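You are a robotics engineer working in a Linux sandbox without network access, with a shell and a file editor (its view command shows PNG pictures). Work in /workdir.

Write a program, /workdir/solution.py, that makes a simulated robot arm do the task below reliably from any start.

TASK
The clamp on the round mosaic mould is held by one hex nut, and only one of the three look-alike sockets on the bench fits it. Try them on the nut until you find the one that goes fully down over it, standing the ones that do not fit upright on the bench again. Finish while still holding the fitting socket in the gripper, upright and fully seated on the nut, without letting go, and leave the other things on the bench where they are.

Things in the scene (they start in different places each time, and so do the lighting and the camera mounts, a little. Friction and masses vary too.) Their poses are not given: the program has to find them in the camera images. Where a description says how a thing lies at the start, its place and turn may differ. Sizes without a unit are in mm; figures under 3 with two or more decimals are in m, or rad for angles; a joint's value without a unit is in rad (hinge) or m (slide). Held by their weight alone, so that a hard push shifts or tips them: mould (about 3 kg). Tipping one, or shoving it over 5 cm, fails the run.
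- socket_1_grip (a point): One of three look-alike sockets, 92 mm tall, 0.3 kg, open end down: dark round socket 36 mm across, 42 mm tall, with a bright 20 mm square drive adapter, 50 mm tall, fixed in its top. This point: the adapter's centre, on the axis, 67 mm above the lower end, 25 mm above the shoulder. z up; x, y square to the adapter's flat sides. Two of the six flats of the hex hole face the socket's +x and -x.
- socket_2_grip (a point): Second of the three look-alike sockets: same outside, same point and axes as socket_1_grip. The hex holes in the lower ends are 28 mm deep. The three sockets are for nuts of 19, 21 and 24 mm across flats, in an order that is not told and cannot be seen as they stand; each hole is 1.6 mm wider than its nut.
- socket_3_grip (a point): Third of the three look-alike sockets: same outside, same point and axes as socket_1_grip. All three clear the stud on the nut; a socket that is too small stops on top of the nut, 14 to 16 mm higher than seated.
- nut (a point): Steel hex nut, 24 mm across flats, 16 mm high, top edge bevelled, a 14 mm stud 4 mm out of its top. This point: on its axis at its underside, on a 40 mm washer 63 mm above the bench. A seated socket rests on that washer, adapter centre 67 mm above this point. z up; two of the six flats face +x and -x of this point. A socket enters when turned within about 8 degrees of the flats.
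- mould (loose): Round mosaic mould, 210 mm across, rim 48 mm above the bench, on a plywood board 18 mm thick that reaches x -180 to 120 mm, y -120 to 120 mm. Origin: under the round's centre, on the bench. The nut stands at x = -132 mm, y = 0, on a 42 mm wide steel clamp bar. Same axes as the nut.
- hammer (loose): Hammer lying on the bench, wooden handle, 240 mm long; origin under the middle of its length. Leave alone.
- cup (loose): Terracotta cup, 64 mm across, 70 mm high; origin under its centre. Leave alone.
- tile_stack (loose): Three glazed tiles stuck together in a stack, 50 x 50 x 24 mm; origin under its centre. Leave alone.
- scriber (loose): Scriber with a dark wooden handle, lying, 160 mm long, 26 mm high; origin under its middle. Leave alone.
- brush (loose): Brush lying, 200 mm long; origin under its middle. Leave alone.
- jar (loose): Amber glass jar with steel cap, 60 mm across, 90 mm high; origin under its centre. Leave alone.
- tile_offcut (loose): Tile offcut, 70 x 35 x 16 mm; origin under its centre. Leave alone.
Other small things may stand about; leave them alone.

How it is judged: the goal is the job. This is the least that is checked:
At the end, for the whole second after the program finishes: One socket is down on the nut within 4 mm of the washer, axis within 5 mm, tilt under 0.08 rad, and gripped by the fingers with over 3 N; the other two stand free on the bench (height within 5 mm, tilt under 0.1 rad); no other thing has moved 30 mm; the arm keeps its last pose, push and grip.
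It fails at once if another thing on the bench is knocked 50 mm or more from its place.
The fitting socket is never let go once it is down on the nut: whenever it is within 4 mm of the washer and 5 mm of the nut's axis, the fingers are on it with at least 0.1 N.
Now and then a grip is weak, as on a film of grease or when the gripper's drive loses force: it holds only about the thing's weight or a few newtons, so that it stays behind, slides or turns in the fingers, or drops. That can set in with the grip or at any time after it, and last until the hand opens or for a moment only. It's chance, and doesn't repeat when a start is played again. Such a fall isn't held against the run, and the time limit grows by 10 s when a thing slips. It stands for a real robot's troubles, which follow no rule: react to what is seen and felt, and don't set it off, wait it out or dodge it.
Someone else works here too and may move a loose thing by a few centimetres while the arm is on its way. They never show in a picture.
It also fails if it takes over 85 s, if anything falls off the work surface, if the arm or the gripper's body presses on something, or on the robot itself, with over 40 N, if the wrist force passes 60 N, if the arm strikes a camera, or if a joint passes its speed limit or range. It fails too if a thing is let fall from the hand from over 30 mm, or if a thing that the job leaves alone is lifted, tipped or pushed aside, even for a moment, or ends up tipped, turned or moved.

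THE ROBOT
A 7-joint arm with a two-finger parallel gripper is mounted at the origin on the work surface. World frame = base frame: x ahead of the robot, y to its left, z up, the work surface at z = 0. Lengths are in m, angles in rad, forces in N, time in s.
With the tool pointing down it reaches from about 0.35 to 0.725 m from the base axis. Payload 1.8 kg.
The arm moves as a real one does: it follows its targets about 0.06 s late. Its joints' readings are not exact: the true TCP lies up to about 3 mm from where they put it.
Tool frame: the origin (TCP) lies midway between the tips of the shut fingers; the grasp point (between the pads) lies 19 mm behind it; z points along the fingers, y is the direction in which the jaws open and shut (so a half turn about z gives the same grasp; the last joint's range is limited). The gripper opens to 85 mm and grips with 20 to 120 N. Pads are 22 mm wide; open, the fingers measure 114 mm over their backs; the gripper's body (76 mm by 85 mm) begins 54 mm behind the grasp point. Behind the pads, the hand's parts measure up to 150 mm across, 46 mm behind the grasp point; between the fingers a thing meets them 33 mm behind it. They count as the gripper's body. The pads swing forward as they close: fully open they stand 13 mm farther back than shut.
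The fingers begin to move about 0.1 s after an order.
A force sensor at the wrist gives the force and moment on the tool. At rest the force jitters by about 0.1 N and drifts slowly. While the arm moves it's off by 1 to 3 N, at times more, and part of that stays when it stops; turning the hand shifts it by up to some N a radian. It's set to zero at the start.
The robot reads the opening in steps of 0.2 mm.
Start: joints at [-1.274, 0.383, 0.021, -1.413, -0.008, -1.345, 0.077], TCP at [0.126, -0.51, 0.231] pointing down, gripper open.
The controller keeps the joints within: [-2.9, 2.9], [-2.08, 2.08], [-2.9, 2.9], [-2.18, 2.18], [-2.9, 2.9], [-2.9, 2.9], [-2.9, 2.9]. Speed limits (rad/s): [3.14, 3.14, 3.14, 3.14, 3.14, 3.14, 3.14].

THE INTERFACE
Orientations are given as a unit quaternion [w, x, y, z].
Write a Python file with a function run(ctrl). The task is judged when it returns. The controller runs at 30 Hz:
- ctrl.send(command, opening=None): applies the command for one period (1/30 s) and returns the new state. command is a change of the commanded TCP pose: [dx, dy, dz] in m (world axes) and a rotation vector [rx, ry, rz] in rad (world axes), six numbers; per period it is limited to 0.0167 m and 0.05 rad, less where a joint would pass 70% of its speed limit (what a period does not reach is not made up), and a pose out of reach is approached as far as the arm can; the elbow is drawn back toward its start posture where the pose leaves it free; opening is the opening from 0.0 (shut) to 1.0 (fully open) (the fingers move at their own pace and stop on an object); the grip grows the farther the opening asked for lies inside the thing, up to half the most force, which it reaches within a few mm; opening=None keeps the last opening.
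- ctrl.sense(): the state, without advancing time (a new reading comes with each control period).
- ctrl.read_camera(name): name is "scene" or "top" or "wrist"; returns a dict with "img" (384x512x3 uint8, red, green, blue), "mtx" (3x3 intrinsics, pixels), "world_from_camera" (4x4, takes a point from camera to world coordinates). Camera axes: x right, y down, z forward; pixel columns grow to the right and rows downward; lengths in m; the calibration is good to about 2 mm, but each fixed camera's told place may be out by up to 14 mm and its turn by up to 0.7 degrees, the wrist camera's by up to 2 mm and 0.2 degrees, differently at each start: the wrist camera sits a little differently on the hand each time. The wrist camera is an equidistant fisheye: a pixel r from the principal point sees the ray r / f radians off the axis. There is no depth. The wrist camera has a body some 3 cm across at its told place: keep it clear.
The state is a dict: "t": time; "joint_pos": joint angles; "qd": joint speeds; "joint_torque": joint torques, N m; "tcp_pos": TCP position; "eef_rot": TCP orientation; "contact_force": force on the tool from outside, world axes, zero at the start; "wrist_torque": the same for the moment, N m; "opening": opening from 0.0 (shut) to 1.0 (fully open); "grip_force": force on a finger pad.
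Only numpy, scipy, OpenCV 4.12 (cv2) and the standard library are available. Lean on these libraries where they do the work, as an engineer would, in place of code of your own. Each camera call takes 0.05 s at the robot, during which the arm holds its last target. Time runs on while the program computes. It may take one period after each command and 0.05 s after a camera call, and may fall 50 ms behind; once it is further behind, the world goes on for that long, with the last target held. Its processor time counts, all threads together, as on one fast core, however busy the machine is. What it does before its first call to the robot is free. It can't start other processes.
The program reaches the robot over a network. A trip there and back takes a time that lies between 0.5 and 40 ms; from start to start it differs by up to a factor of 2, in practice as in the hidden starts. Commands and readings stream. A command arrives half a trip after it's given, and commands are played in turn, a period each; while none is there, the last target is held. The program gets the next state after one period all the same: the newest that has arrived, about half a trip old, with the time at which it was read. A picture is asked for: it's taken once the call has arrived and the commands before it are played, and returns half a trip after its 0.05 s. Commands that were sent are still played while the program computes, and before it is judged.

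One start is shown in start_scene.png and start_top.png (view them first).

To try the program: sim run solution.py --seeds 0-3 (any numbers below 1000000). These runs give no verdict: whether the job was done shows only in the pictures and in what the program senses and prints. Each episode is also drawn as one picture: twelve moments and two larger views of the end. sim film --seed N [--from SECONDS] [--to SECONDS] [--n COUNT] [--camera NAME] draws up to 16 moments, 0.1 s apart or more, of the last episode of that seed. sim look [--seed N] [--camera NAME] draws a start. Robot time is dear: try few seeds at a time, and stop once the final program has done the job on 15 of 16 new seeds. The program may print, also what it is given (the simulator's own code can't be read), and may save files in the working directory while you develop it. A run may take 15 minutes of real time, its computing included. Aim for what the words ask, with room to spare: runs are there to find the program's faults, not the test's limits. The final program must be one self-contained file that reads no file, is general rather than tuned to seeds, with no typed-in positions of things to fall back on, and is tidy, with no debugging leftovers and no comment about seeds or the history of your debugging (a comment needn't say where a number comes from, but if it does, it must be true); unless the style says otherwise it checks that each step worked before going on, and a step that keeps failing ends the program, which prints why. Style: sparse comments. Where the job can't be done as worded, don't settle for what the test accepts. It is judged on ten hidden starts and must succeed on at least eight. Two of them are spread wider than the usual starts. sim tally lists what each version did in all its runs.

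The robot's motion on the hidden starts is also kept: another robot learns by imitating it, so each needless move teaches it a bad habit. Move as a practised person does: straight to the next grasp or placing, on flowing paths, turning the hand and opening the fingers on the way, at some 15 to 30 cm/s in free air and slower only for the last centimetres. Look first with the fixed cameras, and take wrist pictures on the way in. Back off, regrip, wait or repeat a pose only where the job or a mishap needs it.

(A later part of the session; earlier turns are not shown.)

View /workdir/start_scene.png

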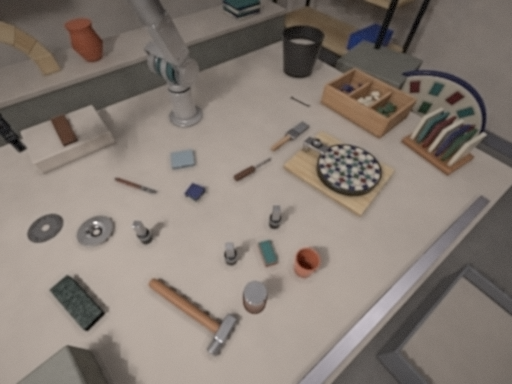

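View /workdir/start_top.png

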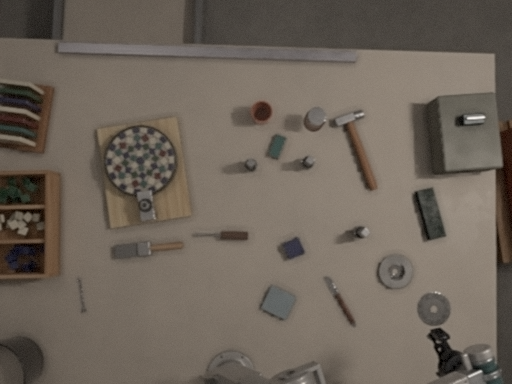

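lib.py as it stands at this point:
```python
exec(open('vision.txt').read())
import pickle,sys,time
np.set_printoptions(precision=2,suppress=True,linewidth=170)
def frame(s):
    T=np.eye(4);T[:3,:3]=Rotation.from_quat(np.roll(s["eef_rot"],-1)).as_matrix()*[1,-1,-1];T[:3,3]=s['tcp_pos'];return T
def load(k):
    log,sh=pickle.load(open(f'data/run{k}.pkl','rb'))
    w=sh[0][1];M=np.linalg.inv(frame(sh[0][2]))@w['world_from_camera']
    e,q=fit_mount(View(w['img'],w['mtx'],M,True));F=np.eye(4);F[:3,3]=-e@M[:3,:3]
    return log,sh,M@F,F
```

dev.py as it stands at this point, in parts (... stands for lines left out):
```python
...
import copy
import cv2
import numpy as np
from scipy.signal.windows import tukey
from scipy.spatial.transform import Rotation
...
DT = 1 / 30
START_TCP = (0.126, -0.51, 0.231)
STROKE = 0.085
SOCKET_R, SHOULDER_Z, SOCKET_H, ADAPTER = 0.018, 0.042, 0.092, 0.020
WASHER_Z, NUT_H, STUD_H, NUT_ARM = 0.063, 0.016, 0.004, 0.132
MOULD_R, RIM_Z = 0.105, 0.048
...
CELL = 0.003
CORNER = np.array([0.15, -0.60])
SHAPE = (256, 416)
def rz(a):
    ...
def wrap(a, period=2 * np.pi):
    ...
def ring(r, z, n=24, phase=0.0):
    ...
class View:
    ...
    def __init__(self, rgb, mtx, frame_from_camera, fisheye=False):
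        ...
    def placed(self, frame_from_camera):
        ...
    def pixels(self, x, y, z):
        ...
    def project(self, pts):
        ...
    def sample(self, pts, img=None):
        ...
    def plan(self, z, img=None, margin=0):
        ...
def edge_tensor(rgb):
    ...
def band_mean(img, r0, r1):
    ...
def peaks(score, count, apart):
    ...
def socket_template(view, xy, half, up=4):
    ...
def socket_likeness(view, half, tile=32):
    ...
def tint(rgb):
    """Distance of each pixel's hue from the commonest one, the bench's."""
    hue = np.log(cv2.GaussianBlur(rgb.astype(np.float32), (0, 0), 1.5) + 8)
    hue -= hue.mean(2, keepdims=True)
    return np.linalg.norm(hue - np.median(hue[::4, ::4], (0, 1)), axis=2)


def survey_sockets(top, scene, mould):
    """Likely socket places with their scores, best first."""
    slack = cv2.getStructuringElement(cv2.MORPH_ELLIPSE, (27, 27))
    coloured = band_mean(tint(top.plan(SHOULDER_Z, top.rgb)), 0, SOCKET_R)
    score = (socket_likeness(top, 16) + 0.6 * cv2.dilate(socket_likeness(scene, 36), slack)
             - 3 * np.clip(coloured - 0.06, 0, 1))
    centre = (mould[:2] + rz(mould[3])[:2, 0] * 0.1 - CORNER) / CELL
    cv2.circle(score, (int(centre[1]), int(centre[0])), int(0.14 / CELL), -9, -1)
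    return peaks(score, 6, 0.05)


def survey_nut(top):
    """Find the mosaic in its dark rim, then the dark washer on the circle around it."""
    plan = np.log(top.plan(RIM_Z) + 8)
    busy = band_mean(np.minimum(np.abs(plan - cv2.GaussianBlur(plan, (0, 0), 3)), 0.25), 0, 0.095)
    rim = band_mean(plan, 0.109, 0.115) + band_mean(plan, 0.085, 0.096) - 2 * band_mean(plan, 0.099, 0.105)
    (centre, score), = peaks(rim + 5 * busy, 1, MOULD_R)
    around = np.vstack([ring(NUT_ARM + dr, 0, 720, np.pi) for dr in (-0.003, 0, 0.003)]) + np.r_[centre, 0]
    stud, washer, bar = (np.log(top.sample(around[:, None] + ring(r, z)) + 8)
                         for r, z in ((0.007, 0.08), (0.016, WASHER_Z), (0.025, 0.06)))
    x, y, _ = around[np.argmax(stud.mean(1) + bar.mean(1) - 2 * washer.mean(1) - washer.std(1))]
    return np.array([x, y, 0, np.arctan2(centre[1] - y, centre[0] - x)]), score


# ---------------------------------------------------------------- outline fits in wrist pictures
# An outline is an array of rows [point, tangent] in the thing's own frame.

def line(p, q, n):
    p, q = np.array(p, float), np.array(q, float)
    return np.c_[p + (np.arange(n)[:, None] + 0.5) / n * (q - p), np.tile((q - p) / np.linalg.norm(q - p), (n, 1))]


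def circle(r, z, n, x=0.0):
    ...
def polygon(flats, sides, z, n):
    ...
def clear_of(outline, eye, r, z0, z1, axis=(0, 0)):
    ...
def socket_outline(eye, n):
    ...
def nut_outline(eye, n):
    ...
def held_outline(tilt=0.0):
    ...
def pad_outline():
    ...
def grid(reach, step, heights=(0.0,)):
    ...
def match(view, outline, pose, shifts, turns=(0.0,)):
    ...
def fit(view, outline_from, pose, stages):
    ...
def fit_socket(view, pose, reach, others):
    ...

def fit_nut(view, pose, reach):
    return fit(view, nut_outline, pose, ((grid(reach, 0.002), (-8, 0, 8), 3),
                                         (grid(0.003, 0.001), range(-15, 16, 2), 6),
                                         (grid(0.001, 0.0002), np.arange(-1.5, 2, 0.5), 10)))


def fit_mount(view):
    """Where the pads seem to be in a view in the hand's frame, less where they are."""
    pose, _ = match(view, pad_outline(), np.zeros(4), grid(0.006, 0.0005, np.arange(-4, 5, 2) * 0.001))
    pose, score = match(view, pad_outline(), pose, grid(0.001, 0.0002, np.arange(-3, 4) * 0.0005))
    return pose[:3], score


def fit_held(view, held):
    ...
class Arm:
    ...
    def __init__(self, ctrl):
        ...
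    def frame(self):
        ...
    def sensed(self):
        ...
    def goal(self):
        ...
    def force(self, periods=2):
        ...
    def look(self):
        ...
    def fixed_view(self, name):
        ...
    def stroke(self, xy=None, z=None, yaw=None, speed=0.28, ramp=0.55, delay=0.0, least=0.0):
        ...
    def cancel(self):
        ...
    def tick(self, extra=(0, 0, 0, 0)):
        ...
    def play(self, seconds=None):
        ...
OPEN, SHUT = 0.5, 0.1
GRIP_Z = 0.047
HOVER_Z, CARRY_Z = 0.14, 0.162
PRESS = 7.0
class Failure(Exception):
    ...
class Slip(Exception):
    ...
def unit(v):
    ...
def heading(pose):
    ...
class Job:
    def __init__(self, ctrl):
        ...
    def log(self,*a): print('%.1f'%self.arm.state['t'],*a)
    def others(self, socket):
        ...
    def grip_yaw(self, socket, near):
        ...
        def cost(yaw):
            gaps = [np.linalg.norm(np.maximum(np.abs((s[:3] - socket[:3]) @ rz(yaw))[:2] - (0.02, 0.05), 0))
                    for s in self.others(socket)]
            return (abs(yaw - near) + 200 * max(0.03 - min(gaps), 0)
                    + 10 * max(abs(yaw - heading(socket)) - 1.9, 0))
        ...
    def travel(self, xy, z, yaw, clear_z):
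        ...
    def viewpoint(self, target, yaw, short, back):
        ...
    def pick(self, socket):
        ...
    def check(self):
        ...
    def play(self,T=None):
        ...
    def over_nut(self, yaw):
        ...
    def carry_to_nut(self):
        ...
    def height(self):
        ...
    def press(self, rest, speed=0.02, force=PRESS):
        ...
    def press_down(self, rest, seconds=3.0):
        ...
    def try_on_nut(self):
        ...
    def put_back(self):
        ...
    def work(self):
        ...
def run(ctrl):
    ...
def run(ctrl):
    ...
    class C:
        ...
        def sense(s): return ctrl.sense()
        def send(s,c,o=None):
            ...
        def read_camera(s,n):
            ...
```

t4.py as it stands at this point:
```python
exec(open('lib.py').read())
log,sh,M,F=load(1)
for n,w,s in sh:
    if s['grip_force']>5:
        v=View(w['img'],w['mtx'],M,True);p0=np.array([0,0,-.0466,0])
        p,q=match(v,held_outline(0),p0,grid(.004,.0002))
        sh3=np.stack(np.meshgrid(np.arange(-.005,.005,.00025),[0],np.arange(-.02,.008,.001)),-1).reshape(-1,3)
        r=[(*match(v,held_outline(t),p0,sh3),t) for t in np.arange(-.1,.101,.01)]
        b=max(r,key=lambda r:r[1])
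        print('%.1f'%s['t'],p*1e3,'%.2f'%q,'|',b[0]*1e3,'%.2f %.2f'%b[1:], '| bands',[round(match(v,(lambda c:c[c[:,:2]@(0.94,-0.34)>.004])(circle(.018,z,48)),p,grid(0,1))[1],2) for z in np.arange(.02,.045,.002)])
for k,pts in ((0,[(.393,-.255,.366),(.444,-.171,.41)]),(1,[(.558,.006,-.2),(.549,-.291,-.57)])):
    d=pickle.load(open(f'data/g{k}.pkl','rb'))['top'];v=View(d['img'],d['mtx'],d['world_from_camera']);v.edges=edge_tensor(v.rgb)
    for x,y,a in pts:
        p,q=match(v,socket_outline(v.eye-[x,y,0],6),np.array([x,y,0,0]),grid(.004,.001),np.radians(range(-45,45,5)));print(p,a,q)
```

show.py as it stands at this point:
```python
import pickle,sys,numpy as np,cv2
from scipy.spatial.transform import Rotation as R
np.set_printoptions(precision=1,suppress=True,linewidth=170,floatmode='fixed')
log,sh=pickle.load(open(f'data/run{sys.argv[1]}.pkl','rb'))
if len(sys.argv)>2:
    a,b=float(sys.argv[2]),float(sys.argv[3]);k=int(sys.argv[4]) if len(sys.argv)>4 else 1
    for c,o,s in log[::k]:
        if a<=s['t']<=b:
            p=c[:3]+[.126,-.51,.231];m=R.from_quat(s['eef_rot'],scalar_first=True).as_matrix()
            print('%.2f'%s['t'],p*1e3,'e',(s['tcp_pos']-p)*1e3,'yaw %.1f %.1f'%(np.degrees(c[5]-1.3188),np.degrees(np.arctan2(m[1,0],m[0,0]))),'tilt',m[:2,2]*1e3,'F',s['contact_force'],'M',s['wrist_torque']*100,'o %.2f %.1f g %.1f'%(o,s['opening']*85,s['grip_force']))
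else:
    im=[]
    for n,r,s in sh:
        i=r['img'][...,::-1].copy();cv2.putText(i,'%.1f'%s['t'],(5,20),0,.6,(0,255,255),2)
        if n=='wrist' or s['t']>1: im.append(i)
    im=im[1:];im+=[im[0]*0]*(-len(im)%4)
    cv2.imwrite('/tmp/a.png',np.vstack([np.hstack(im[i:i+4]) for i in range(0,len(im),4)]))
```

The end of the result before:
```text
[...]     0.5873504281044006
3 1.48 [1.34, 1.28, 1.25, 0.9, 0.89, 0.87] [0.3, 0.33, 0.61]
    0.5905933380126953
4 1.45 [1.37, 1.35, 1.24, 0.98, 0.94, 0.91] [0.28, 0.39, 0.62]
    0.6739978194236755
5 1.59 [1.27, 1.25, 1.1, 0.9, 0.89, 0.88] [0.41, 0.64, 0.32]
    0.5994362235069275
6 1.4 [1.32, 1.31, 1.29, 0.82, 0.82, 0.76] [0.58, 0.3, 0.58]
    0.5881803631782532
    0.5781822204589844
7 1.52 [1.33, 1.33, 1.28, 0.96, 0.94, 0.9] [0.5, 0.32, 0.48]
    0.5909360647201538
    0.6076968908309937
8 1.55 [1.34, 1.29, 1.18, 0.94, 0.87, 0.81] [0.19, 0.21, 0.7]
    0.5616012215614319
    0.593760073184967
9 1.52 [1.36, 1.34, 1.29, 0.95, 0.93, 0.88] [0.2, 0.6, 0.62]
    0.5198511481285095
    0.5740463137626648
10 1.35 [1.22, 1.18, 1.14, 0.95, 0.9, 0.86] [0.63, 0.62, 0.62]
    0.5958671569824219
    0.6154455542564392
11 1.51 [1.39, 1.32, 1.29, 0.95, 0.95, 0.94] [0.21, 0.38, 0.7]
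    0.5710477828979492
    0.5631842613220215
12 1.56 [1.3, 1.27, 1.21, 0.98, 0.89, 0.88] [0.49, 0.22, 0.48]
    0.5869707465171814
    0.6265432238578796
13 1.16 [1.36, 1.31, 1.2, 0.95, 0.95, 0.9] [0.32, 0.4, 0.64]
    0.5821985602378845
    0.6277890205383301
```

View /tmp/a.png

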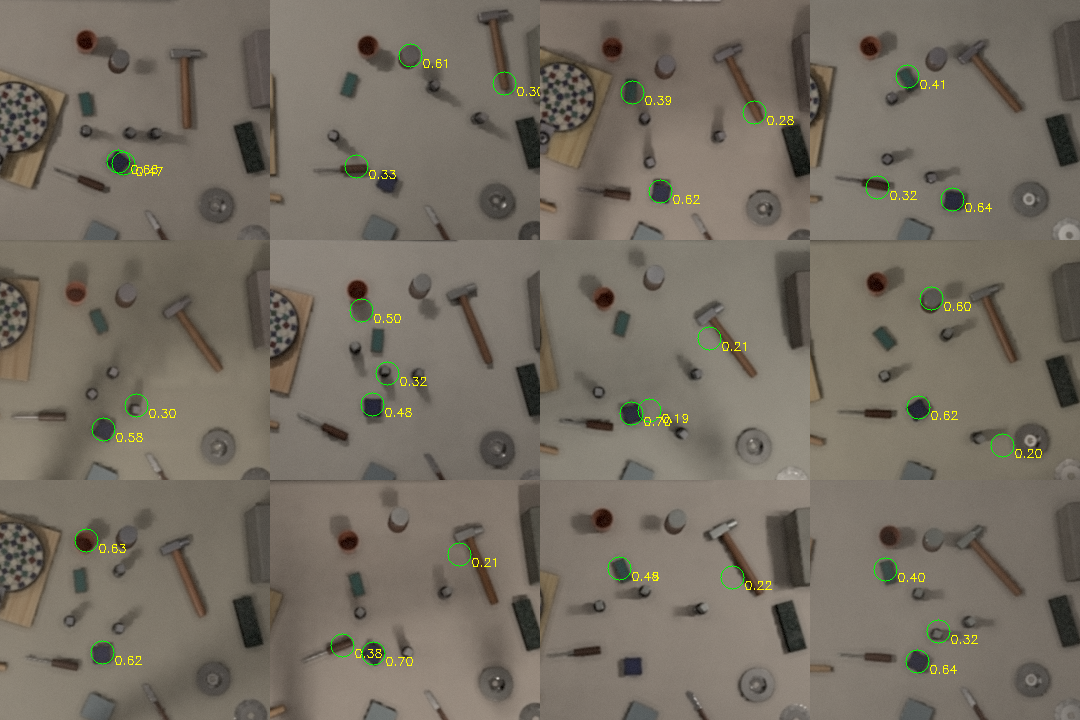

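```bash
cd /workdir; python - <<'E'
s=open('vision.txt').read()
a=s.index("    (centre, score), = peaks(");b=s.index("\n\n# ---------------------------------------------------------------- outline fits")
s=s[:a]+'''    found = []
    for centre, likeness in peaks(rim + 5 * busy, 4, 0.03):
        around = np.vstack([ring(NUT_ARM + dr, 0, 360) for dr in (-0.003, 0, 0.003)]) + np.r_[centre, 0]
        stud, washer, bar = (np.log(top.sample(around[:, None] + ring(r, z, 16)) + 8)
                             for r, z in ((0.007, 0.08), (0.016, WASHER_Z), (0.025, 0.06)))
        score = likeness + stud.mean(1) + bar.mean(1) - 2 * washer.mean(1) - washer.std(1)
        score -= np.linalg.norm(around, axis=1) > MAX_REACH
        x, y, _ = around[np.argmax(score)]
        found.append((np.array([x, y, 0, np.arctan2(centre[1] - y, centre[0] - x)]), score.max()))
    return max(found, key=lambda f: f[1])
'''+s[b:]
s=s.replace("MIN_REACH = 0.37\n","MIN_REACH, MAX_REACH = 0.37, 0.78\n")
s=s.replace("def survey_sockets(top, scene, mould):","def survey_sockets(top, scene, nut):").replace("(mould[:2] + rz(mould[3])[:2, 0] * 0.1 - CORNER)","(nut[:2] + rz(nut[3])[:2, 0] * 0.1 - CORNER)")
s=s.replace('''def fit_mount(view):''','''def fit_jar(top, pose):
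    """The best match for the jar's bright cap around a socket."""
    shifts = grid(0.105, 0.003)
    shade = top.sample(pose[:3] + shifts + (0, 0, JAR_H))[0]
    shifts = shifts[(np.linalg.norm(shifts, axis=1) > 0.055) & (shade > 0.75 * np.median(shade))]
    return match(top, circle(JAR_R, JAR_H, 32), pose, shifts)


def fit_mount(view):''')
open('vision.txt','w').write(s)
s=open('job.txt').read()
a=s.index("        around = grid(0.1, 0.003)");b=s.index("    def carry_over")
s=s[:a]+'''        jars = [fit_jar(top, s.pose) for s in self.sockets]
        self.jars = [Thing(pose, JAR_R) for pose, score in jars if score > 0.5]

'''+s[b:]
s=s.replace("self.pots","self.jars").replace("if score > 1.0:","if score > 1.4:")
open('job.txt','w').write(s)
E
for s in $(seq 100 147); do f=$(sim look --seed $s --camera top | awk '{print $2}'); mv $f data/top_$s.png;  f=$(sim look --seed $s --camera scene | awk '{print $2}'); mv $f data/scene_$s.png; done
cat > t8.py <<'E'
exec(open('lib.py').read())
D=[pickle.load(open(f'data/g{k}.pkl','rb')) for k in range(8)]
def mean(c):
    T=np.mean([d[c]['world_from_camera'] for d in D],0);T[:3,:3]=Rotation.from_matrix(T[:3,:3]).as_matrix();return T
ims=[]
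for k in range(100,148):
    top,sc=[View(cv2.imread(f'data/{c}_{k}.png')[...,::-1].copy(),D[0][c]['mtx'],mean(c)) for c in ('top','scene')]
    n,q=survey_nut(top);c=survey_sockets(top,sc,n)
    print(k,round(q,2),[round(x[1],2) for x in c],[int(1e3*np.hypot(*x[0])) for x in c[:3]],int(1e3*np.hypot(*n[:2])))
    im=top.rgb[...,::-1].copy()
    for xy,_ in c[:3]:
        p=np.r_[xy,0,0];cv2.circle(im,tuple(top.project(p[:3]+[0,0,.04]).astype(int)),11,(0,255,0))
        p,q=fit_jar(top,p)
        if q>.5: cv2.circle(im,tuple(top.project(p[:3]+[0,0,.09]).astype(int)),13,(0,0,255))
    cv2.circle(im,tuple(top.project(n[:3]+[0,0,.07]).astype(int)),11,(255,255,0));cv2.putText(im,str(k),(90,85),0,.5,(0,255,255))
    ims.append(im[70:290,85:425])
cv2.imwrite('/tmp/a.png',np.vstack([np.hstack(ims[i:i+6]) for i in range(0,48,6)]))
E
python t8.py
```

View /tmp/a.png

```text
100 1.85 [1.34, 1.31, 1.18, 0.93, 0.87, 0.76] [688, 668, 473] 585
101 2.56 [1.31, 1.24, 1.22, 0.95, 0.93, 0.78] [615, 542, 556] 594
102 2.32 [1.34, 1.32, 1.28, 0.99, 0.9, 0.85] [558, 709, 506] 468
103 2.34 [1.33, 1.3, 0.98, 0.91, 0.9, 0.83] [546, 606, 456] 508
104 2.4 [1.31, 1.3, 1.24, 0.93, 0.92, 0.92] [428, 445, 697] 574
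105 2.11 [1.27, 1.18, 1.0, 0.9, 0.87, 0.8] [624, 455, 463] 488
106 2.43 [1.4, 1.26, 1.02, 0.89, 0.88, 0.84] [718, 657, 453] 561
107 2.56 [1.47, 1.3, 1.29, 1.03, 0.99, 0.96] [604, 602, 498] 518
108 2.32 [1.35, 1.32, 1.29, 0.93, 0.93, 0.85] [577, 544, 462] 546
109 2.58 [1.35, 1.29, 1.25, 1.0, 0.96, 0.93] [727, 635, 602] 604
110 2.6 [1.38, 1.38, 1.35, 0.93, 0.89, 0.86] [580, 594, 477] 586
111 2.5 [1.35, 1.26, 1.24, 1.06, 0.98, 0.95] [472, 494, 567] 574
112 2.21 [1.32, 1.27, 1.07, 0.98, 0.9, 0.84] [553, 594, 506] 592
113 2.24 [1.39, 1.27, 1.25, 0.98, 0.89, 0.85] [638, 524, 438] 478
114 2.04 [1.31, 1.27, 1.24, 0.9, 0.9, 0.77] [700, 628, 646] 587
115 1.77 [1.36, 1.21, 1.1, 0.89, 0.86, 0.84] [641, 478, 471] 473
116 1.78 [1.24, 1.17, 1.07, 0.95, 0.79, 0.78] [522, 665, 629] 477
117 2.27 [1.24, 1.16, 0.94, 0.91, 0.86, 0.83] [437, 568, 475] 533
118 2.16 [1.29, 1.27, 1.24, 0.94, 0.92, 0.91] [655, 553, 569] 633
119 2.19 [1.42, 1.28, 1.1, 0.97, 0.84, 0.83] [583, 594, 472] 586
120 2.58 [1.39, 1.3, 1.21, 1.02, 0.97, 0.94] [559, 541, 658] 582
121 2.02 [1.29, 1.28, 1.27, 0.96, 0.92, 0.81] [669, 602, 569] 434
122 1.78 [1.32, 1.29, 1.27, 0.81, 0.78, 0.77] [596, 691, 625] 606
123 2.29 [1.35, 1.33, 1.27, 0.95, 0.94, 0.88] [618, 697, 556] 484
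124 2.44 [1.19, 1.14, 0.99, 0.97, 0.91, 0.86] [684, 519, 477] 548
125 1.97 [1.27, 1.18, 1.06, 0.95, 0.88, 0.87] [593, 553, 546] 499
126 2.48 [1.31, 1.27, 1.25, 1.05, 0.95, 0.85] [518, 567, 724] 495
127 1.99 [1.25, 1.22, 1.16, 0.95, 0.89, 0.82] [556, 607, 523] 572
128 2.25 [1.36, 1.19, 1.18, 0.9, 0.78, 0.74] [574, 599, 654] 579
129 2.38 [1.41, 1.32, 1.25, 1.06, 0.85, 0.79] [550, 615, 606] 465
130 2.29 [1.36, 1.27, 1.25, 0.99, 0.96, 0.94] [656, 471, 455] 511
131 2.37 [1.37, 1.28, 1.15, 0.98, 0.93, 0.89] [645, 612, 522] 538
132 1.92 [1.39, 1.27, 1.19, 0.9, 0.89, 0.87] [675, 496, 546] 471
133 1.85 [1.34, 1.22, 1.21, 0.91, 0.88, 0.84] [665, 690, 550] 505
134 2.33 [1.32, 1.3, 1.26, 0.94, 0.87, 0.84] [616, 588, 477] 528
135 1.95 [1.28, 1.23, 1.06, 0.93, 0.92, 0.84] [551, 570, 652] 555
136 2.34 [1.29, 1.24, 1.03, 0.92, 0.78, 0.74] [675, 741, 828] 572
137 2.51 [1.37, 1.33, 1.31, 0.92, 0.89, 0.87] [641, 597, 610] 486
138 1.78 [1.32, 1.31, 1.25, 0.95, 0.92, 0.87] [516, 675, 610] 478
139 2.07 [1.33, 1.29, 1.27, 0.98, 0.95, 0.88] [588, 506, 618] 580
140 2.19 [1.28, 1.19, 0.96, 0.96, 0.91, 0.84] [544, 603, 715] 465
141 2.41 [1.32, 1.27, 1.19, 1.02, 0.89, 0.85] [513, 594, 508] 566
142 1.83 [1.36, 1.32, 1.26, 0.9, 0.87, 0.83] [645, 692, 465] 550
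143 2.12 [1.32, 1.22, 1.15, 0.89, 0.89, 0.8] [655, 492, 537] 542
144 1.96 [1.44, 1.39, 1.32, 0.98, 0.94, 0.94] [491, 636, 612] 507
145 2.64 [1.33, 1.3, 1.25, 1.03, 0.88, 0.86] [668, 485, 571] 428
146 1.77 [1.28, 1.27, 1.13, 0.96, 0.94, 0.91] [505, 624, 453] 563
147 2.42 [1.34, 1.28, 1.27, 0.92, 0.91, 0.8] [571, 446, 670] 567
```

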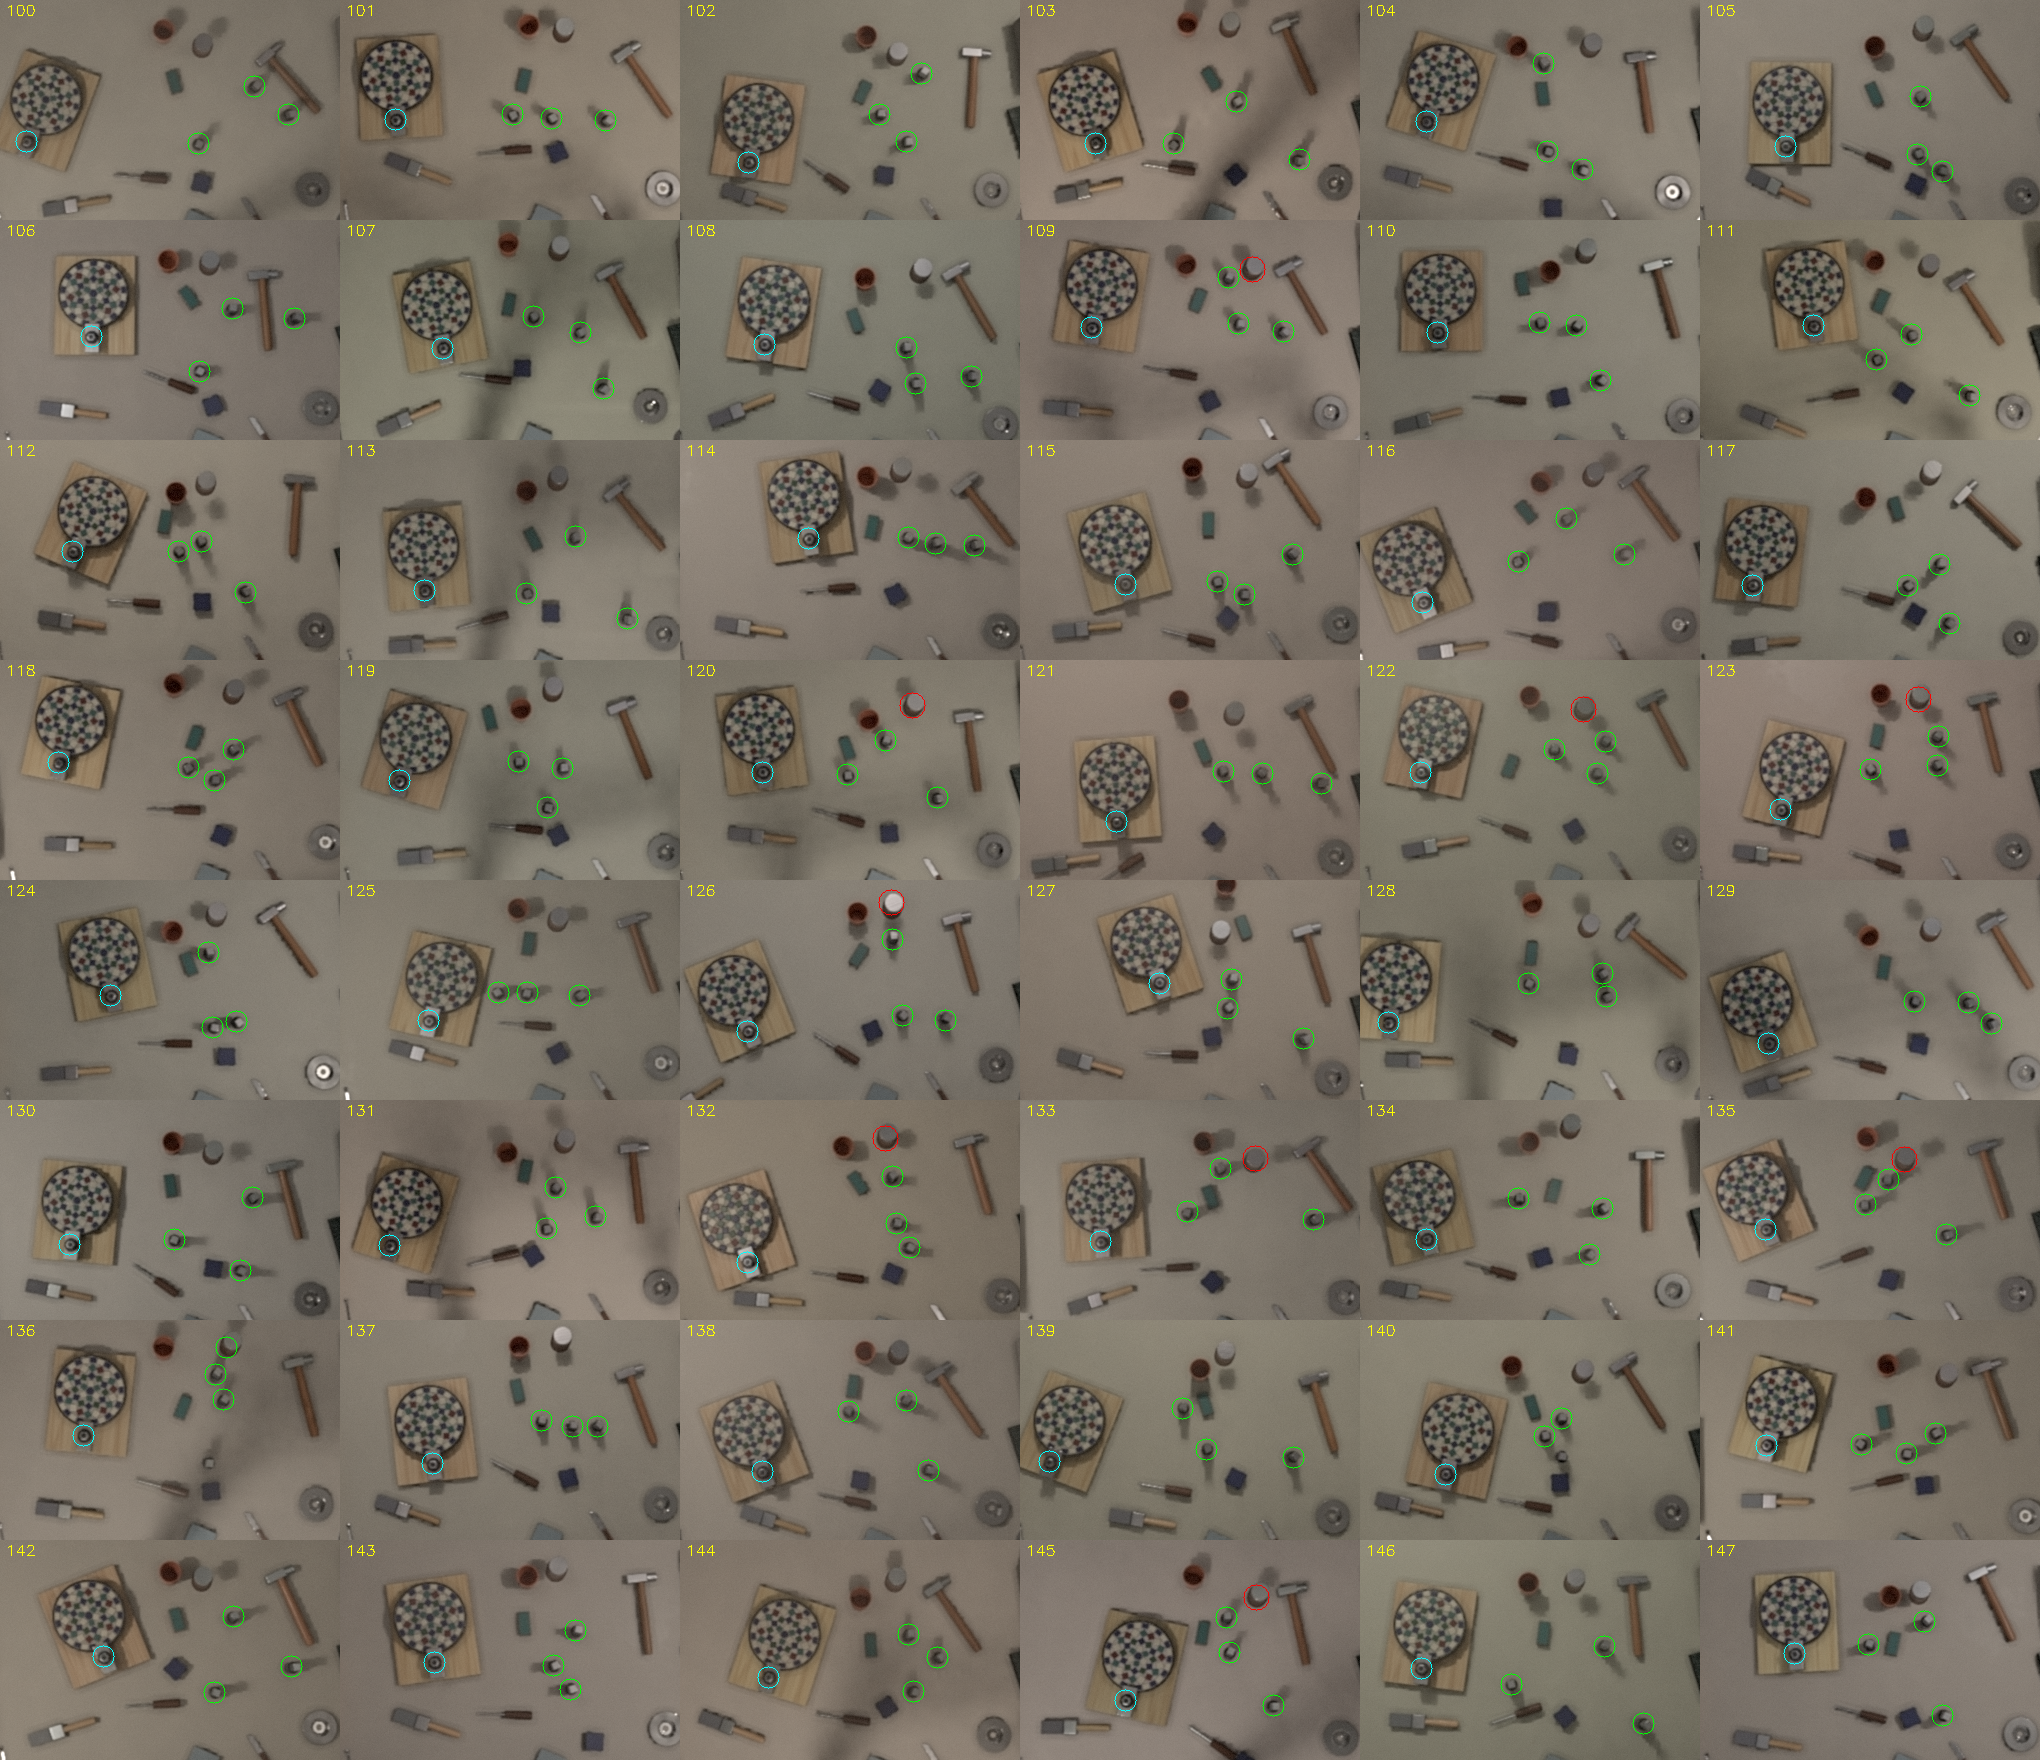

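```bash
cd /workdir; python - <<'E'
s=open('vision.txt').read()
a=s.index("def fit_jar");b=s.index("def fit_mount")
s=s[:a]+'''def fit_pots(top, pose):
    """The jar (bright cap) and the cup (red), where they stand near pose, as (pose, radius) pairs."""
    shifts = grid(0.105, 0.003)
    shifts = shifts[np.linalg.norm(shifts, axis=1) > 0.045]
    red, green, _ = top.sample(pose[:3] + shifts + (0, 0, CUP_H), top.rgb)[0].T + 1.0
    shade = top.sample(pose[:3] + shifts + (0, 0, JAR_H))[0]
    pots = []
    for r, h, likely in ((JAR_R, JAR_H, shade > 0.75 * np.median(shade)), (CUP_R, CUP_H, red > 1.5 * green)):
        if likely.any():
            centre, score = match(top, circle(r, h, 32), pose, shifts[likely])
            if score > 0.45:
                pots.append((centre, r))
    return pots


'''+s[b:]
s=s.replace("JAR_R, JAR_H = 0.030, 0.090\n","JAR_R, JAR_H, CUP_R, CUP_H = 0.030, 0.090, 0.032, 0.070\n")
s=s.replace('''    """Likely socket places with their scores, best first."""''','''    """Likely socket poses, best first."""''')
s=s.replace('''    return peaks(score, 6, 0.05)
''','''    ranked = []
    for xy, likeness in peaks(score, 7, 0.05):
        pose, sharp = fit(top, socket_outline, np.r_[xy, 0, 0], [(grid(0.004, 0.001), range(-45, 45, 6), 6)])
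        ranked.append((likeness + 1.5 * sharp - (np.linalg.norm(xy) > MAX_REACH), pose))
    ranked.sort(key=lambda r: -r[0])
    return [pose for _, pose in ranked] #DBG
''')
open('vision.txt','w').write(s.replace(' #DBG',''))
open('/tmp/v.txt','w').write(s.replace('[pose for _, pose in ranked] #DBG','ranked'))
s=open('job.txt').read()
a=s.index("        turns = [(grid");b=s.index("    def carry_over")
s=s[:a]+'''        found = [Thing(pose, 0.014) for pose in survey_sockets(top, scene, nut)]
        self.sockets, self.spares = sorted(found[:3], key=lambda s: apart(s.pose, nut)), found[3:]
        self.pots = [Thing(*pot) for s in self.sockets for pot in fit_pots(top, s.pose)]

'''+s[b:]
s=s.replace("self.jars","self.pots").replace("- (0.02, 0.05), 0))","- FINGERS, 0))").replace("SEEN = 0.45\n","SEEN = 0.45\nFINGERS = (0.014, 0.049)    # half sizes of the open fingers' footprint, up to a socket's height\n").replace("0.015 - gap","0.02 - gap")
open('job.txt','w').write(s)
s=open('t8.py').read().replace("exec(open('lib.py').read())","exec(open('lib.py').read());exec(open('/tmp/v.txt').read())")
s=s.replace("c=survey_sockets(top,sc,n)","c=[(p[:2],q) for q,p in survey_sockets(top,sc,n)]").replace("""        p,q=fit_jar(top,p)
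        if q>.5: cv2""","""        for p,r in fit_pots(top,p): cv2""").replace("round(x[1],2)","round(float(x[1]),2)").replace("for x in c],","for x in c[:5]],")
open('t8.py','w').write(s)
E
python t8.py | awk '{print $1,$3,$4,$5,$6,$7}' | paste - - -
```

View /tmp/a.png

```text
100 [2.14, 2.08, 2.07, 1.53, 1.3]	101 [2.2, 2.15, 2.13, 1.34, 1.3]	102 [2.19, 2.18, 2.13, 1.51, 1.44]
103 [2.27, 2.19, 1.94, 1.42, 1.36]	104 [2.31, 2.23, 2.07, 1.53, 1.52]	105 [2.11, 2.04, 1.93, 1.47, 1.14]
106 [2.23, 2.1, 2.03, 1.4, 1.34]	107 [2.37, 2.17, 2.15, 1.59, 1.43]	108 [2.17, 2.14, 2.12, 1.53, 1.4]
109 [2.16, 2.08, 2.07, 1.61, 1.47]	110 [2.3, 2.28, 2.21, 1.53, 1.37]	111 [2.36, 2.16, 2.08, 1.6, 1.6]
112 [2.27, 2.24, 1.97, 1.5, 1.48]	113 [2.24, 2.2, 2.06, 1.56, 1.22]	114 [2.1, 2.07, 2.0, 1.25, 1.23]
115 [2.18, 2.14, 1.98, 1.28, 1.17]	116 [2.16, 1.91, 1.79, 1.51, 1.4]	117 [2.13, 1.93, 1.88, 1.59, 1.19]
118 [2.22, 2.17, 2.12, 1.31, 1.26]	119 [2.37, 2.23, 2.04, 1.26, 1.24]	120 [2.26, 2.26, 2.07, 1.6, 1.42]
121 [2.18, 2.11, 2.07, 1.4, 1.35]	122 [2.11, 2.06, 2.04, 1.24, 1.2]	123 [2.23, 2.21, 2.08, 1.37, 1.2]
124 [2.1, 1.98, 1.96, 1.57, 1.38]	125 [2.15, 2.05, 1.91, 1.47, 1.22]	126 [2.22, 2.16, 2.03, 1.46, 1.43]
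127 [2.11, 2.05, 1.94, 1.48, 1.4]	128 [2.27, 2.0, 1.94, 1.42, 1.18]	129 [2.31, 2.18, 2.07, 1.66, 1.24]
130 [2.26, 2.2, 2.18, 1.51, 1.48]	131 [2.28, 2.15, 2.13, 1.55, 1.44]	132 [2.2, 2.19, 2.11, 1.41, 1.39]
133 [2.11, 2.07, 1.93, 1.57, 1.51]	134 [2.21, 2.15, 2.0, 1.49, 1.21]	135 [2.17, 2.06, 1.85, 1.53, 1.2]
136 [2.16, 2.12, 1.63, 1.42, 1.32]	137 [2.19, 2.14, 2.11, 1.34, 1.24]	138 [2.13, 2.1, 2.08, 1.37, 1.21]
139 [2.24, 2.23, 2.16, 1.44, 1.16]	140 [2.22, 2.09, 1.85, 1.44, 1.4]	141 [2.25, 2.22, 2.2, 1.6, 1.33]
142 [2.29, 2.19, 2.15, 1.45, 1.09]	143 [2.19, 2.14, 2.11, 1.48, 1.3]	144 [2.26, 2.16, 2.07, 1.52, 1.4]
145 [2.29, 2.26, 2.23, 1.61, 1.39]	146 [2.07, 2.02, 2.0, 1.47, 1.38]	147 [2.23, 2.19, 2.18, 1.57, 1.51]
```

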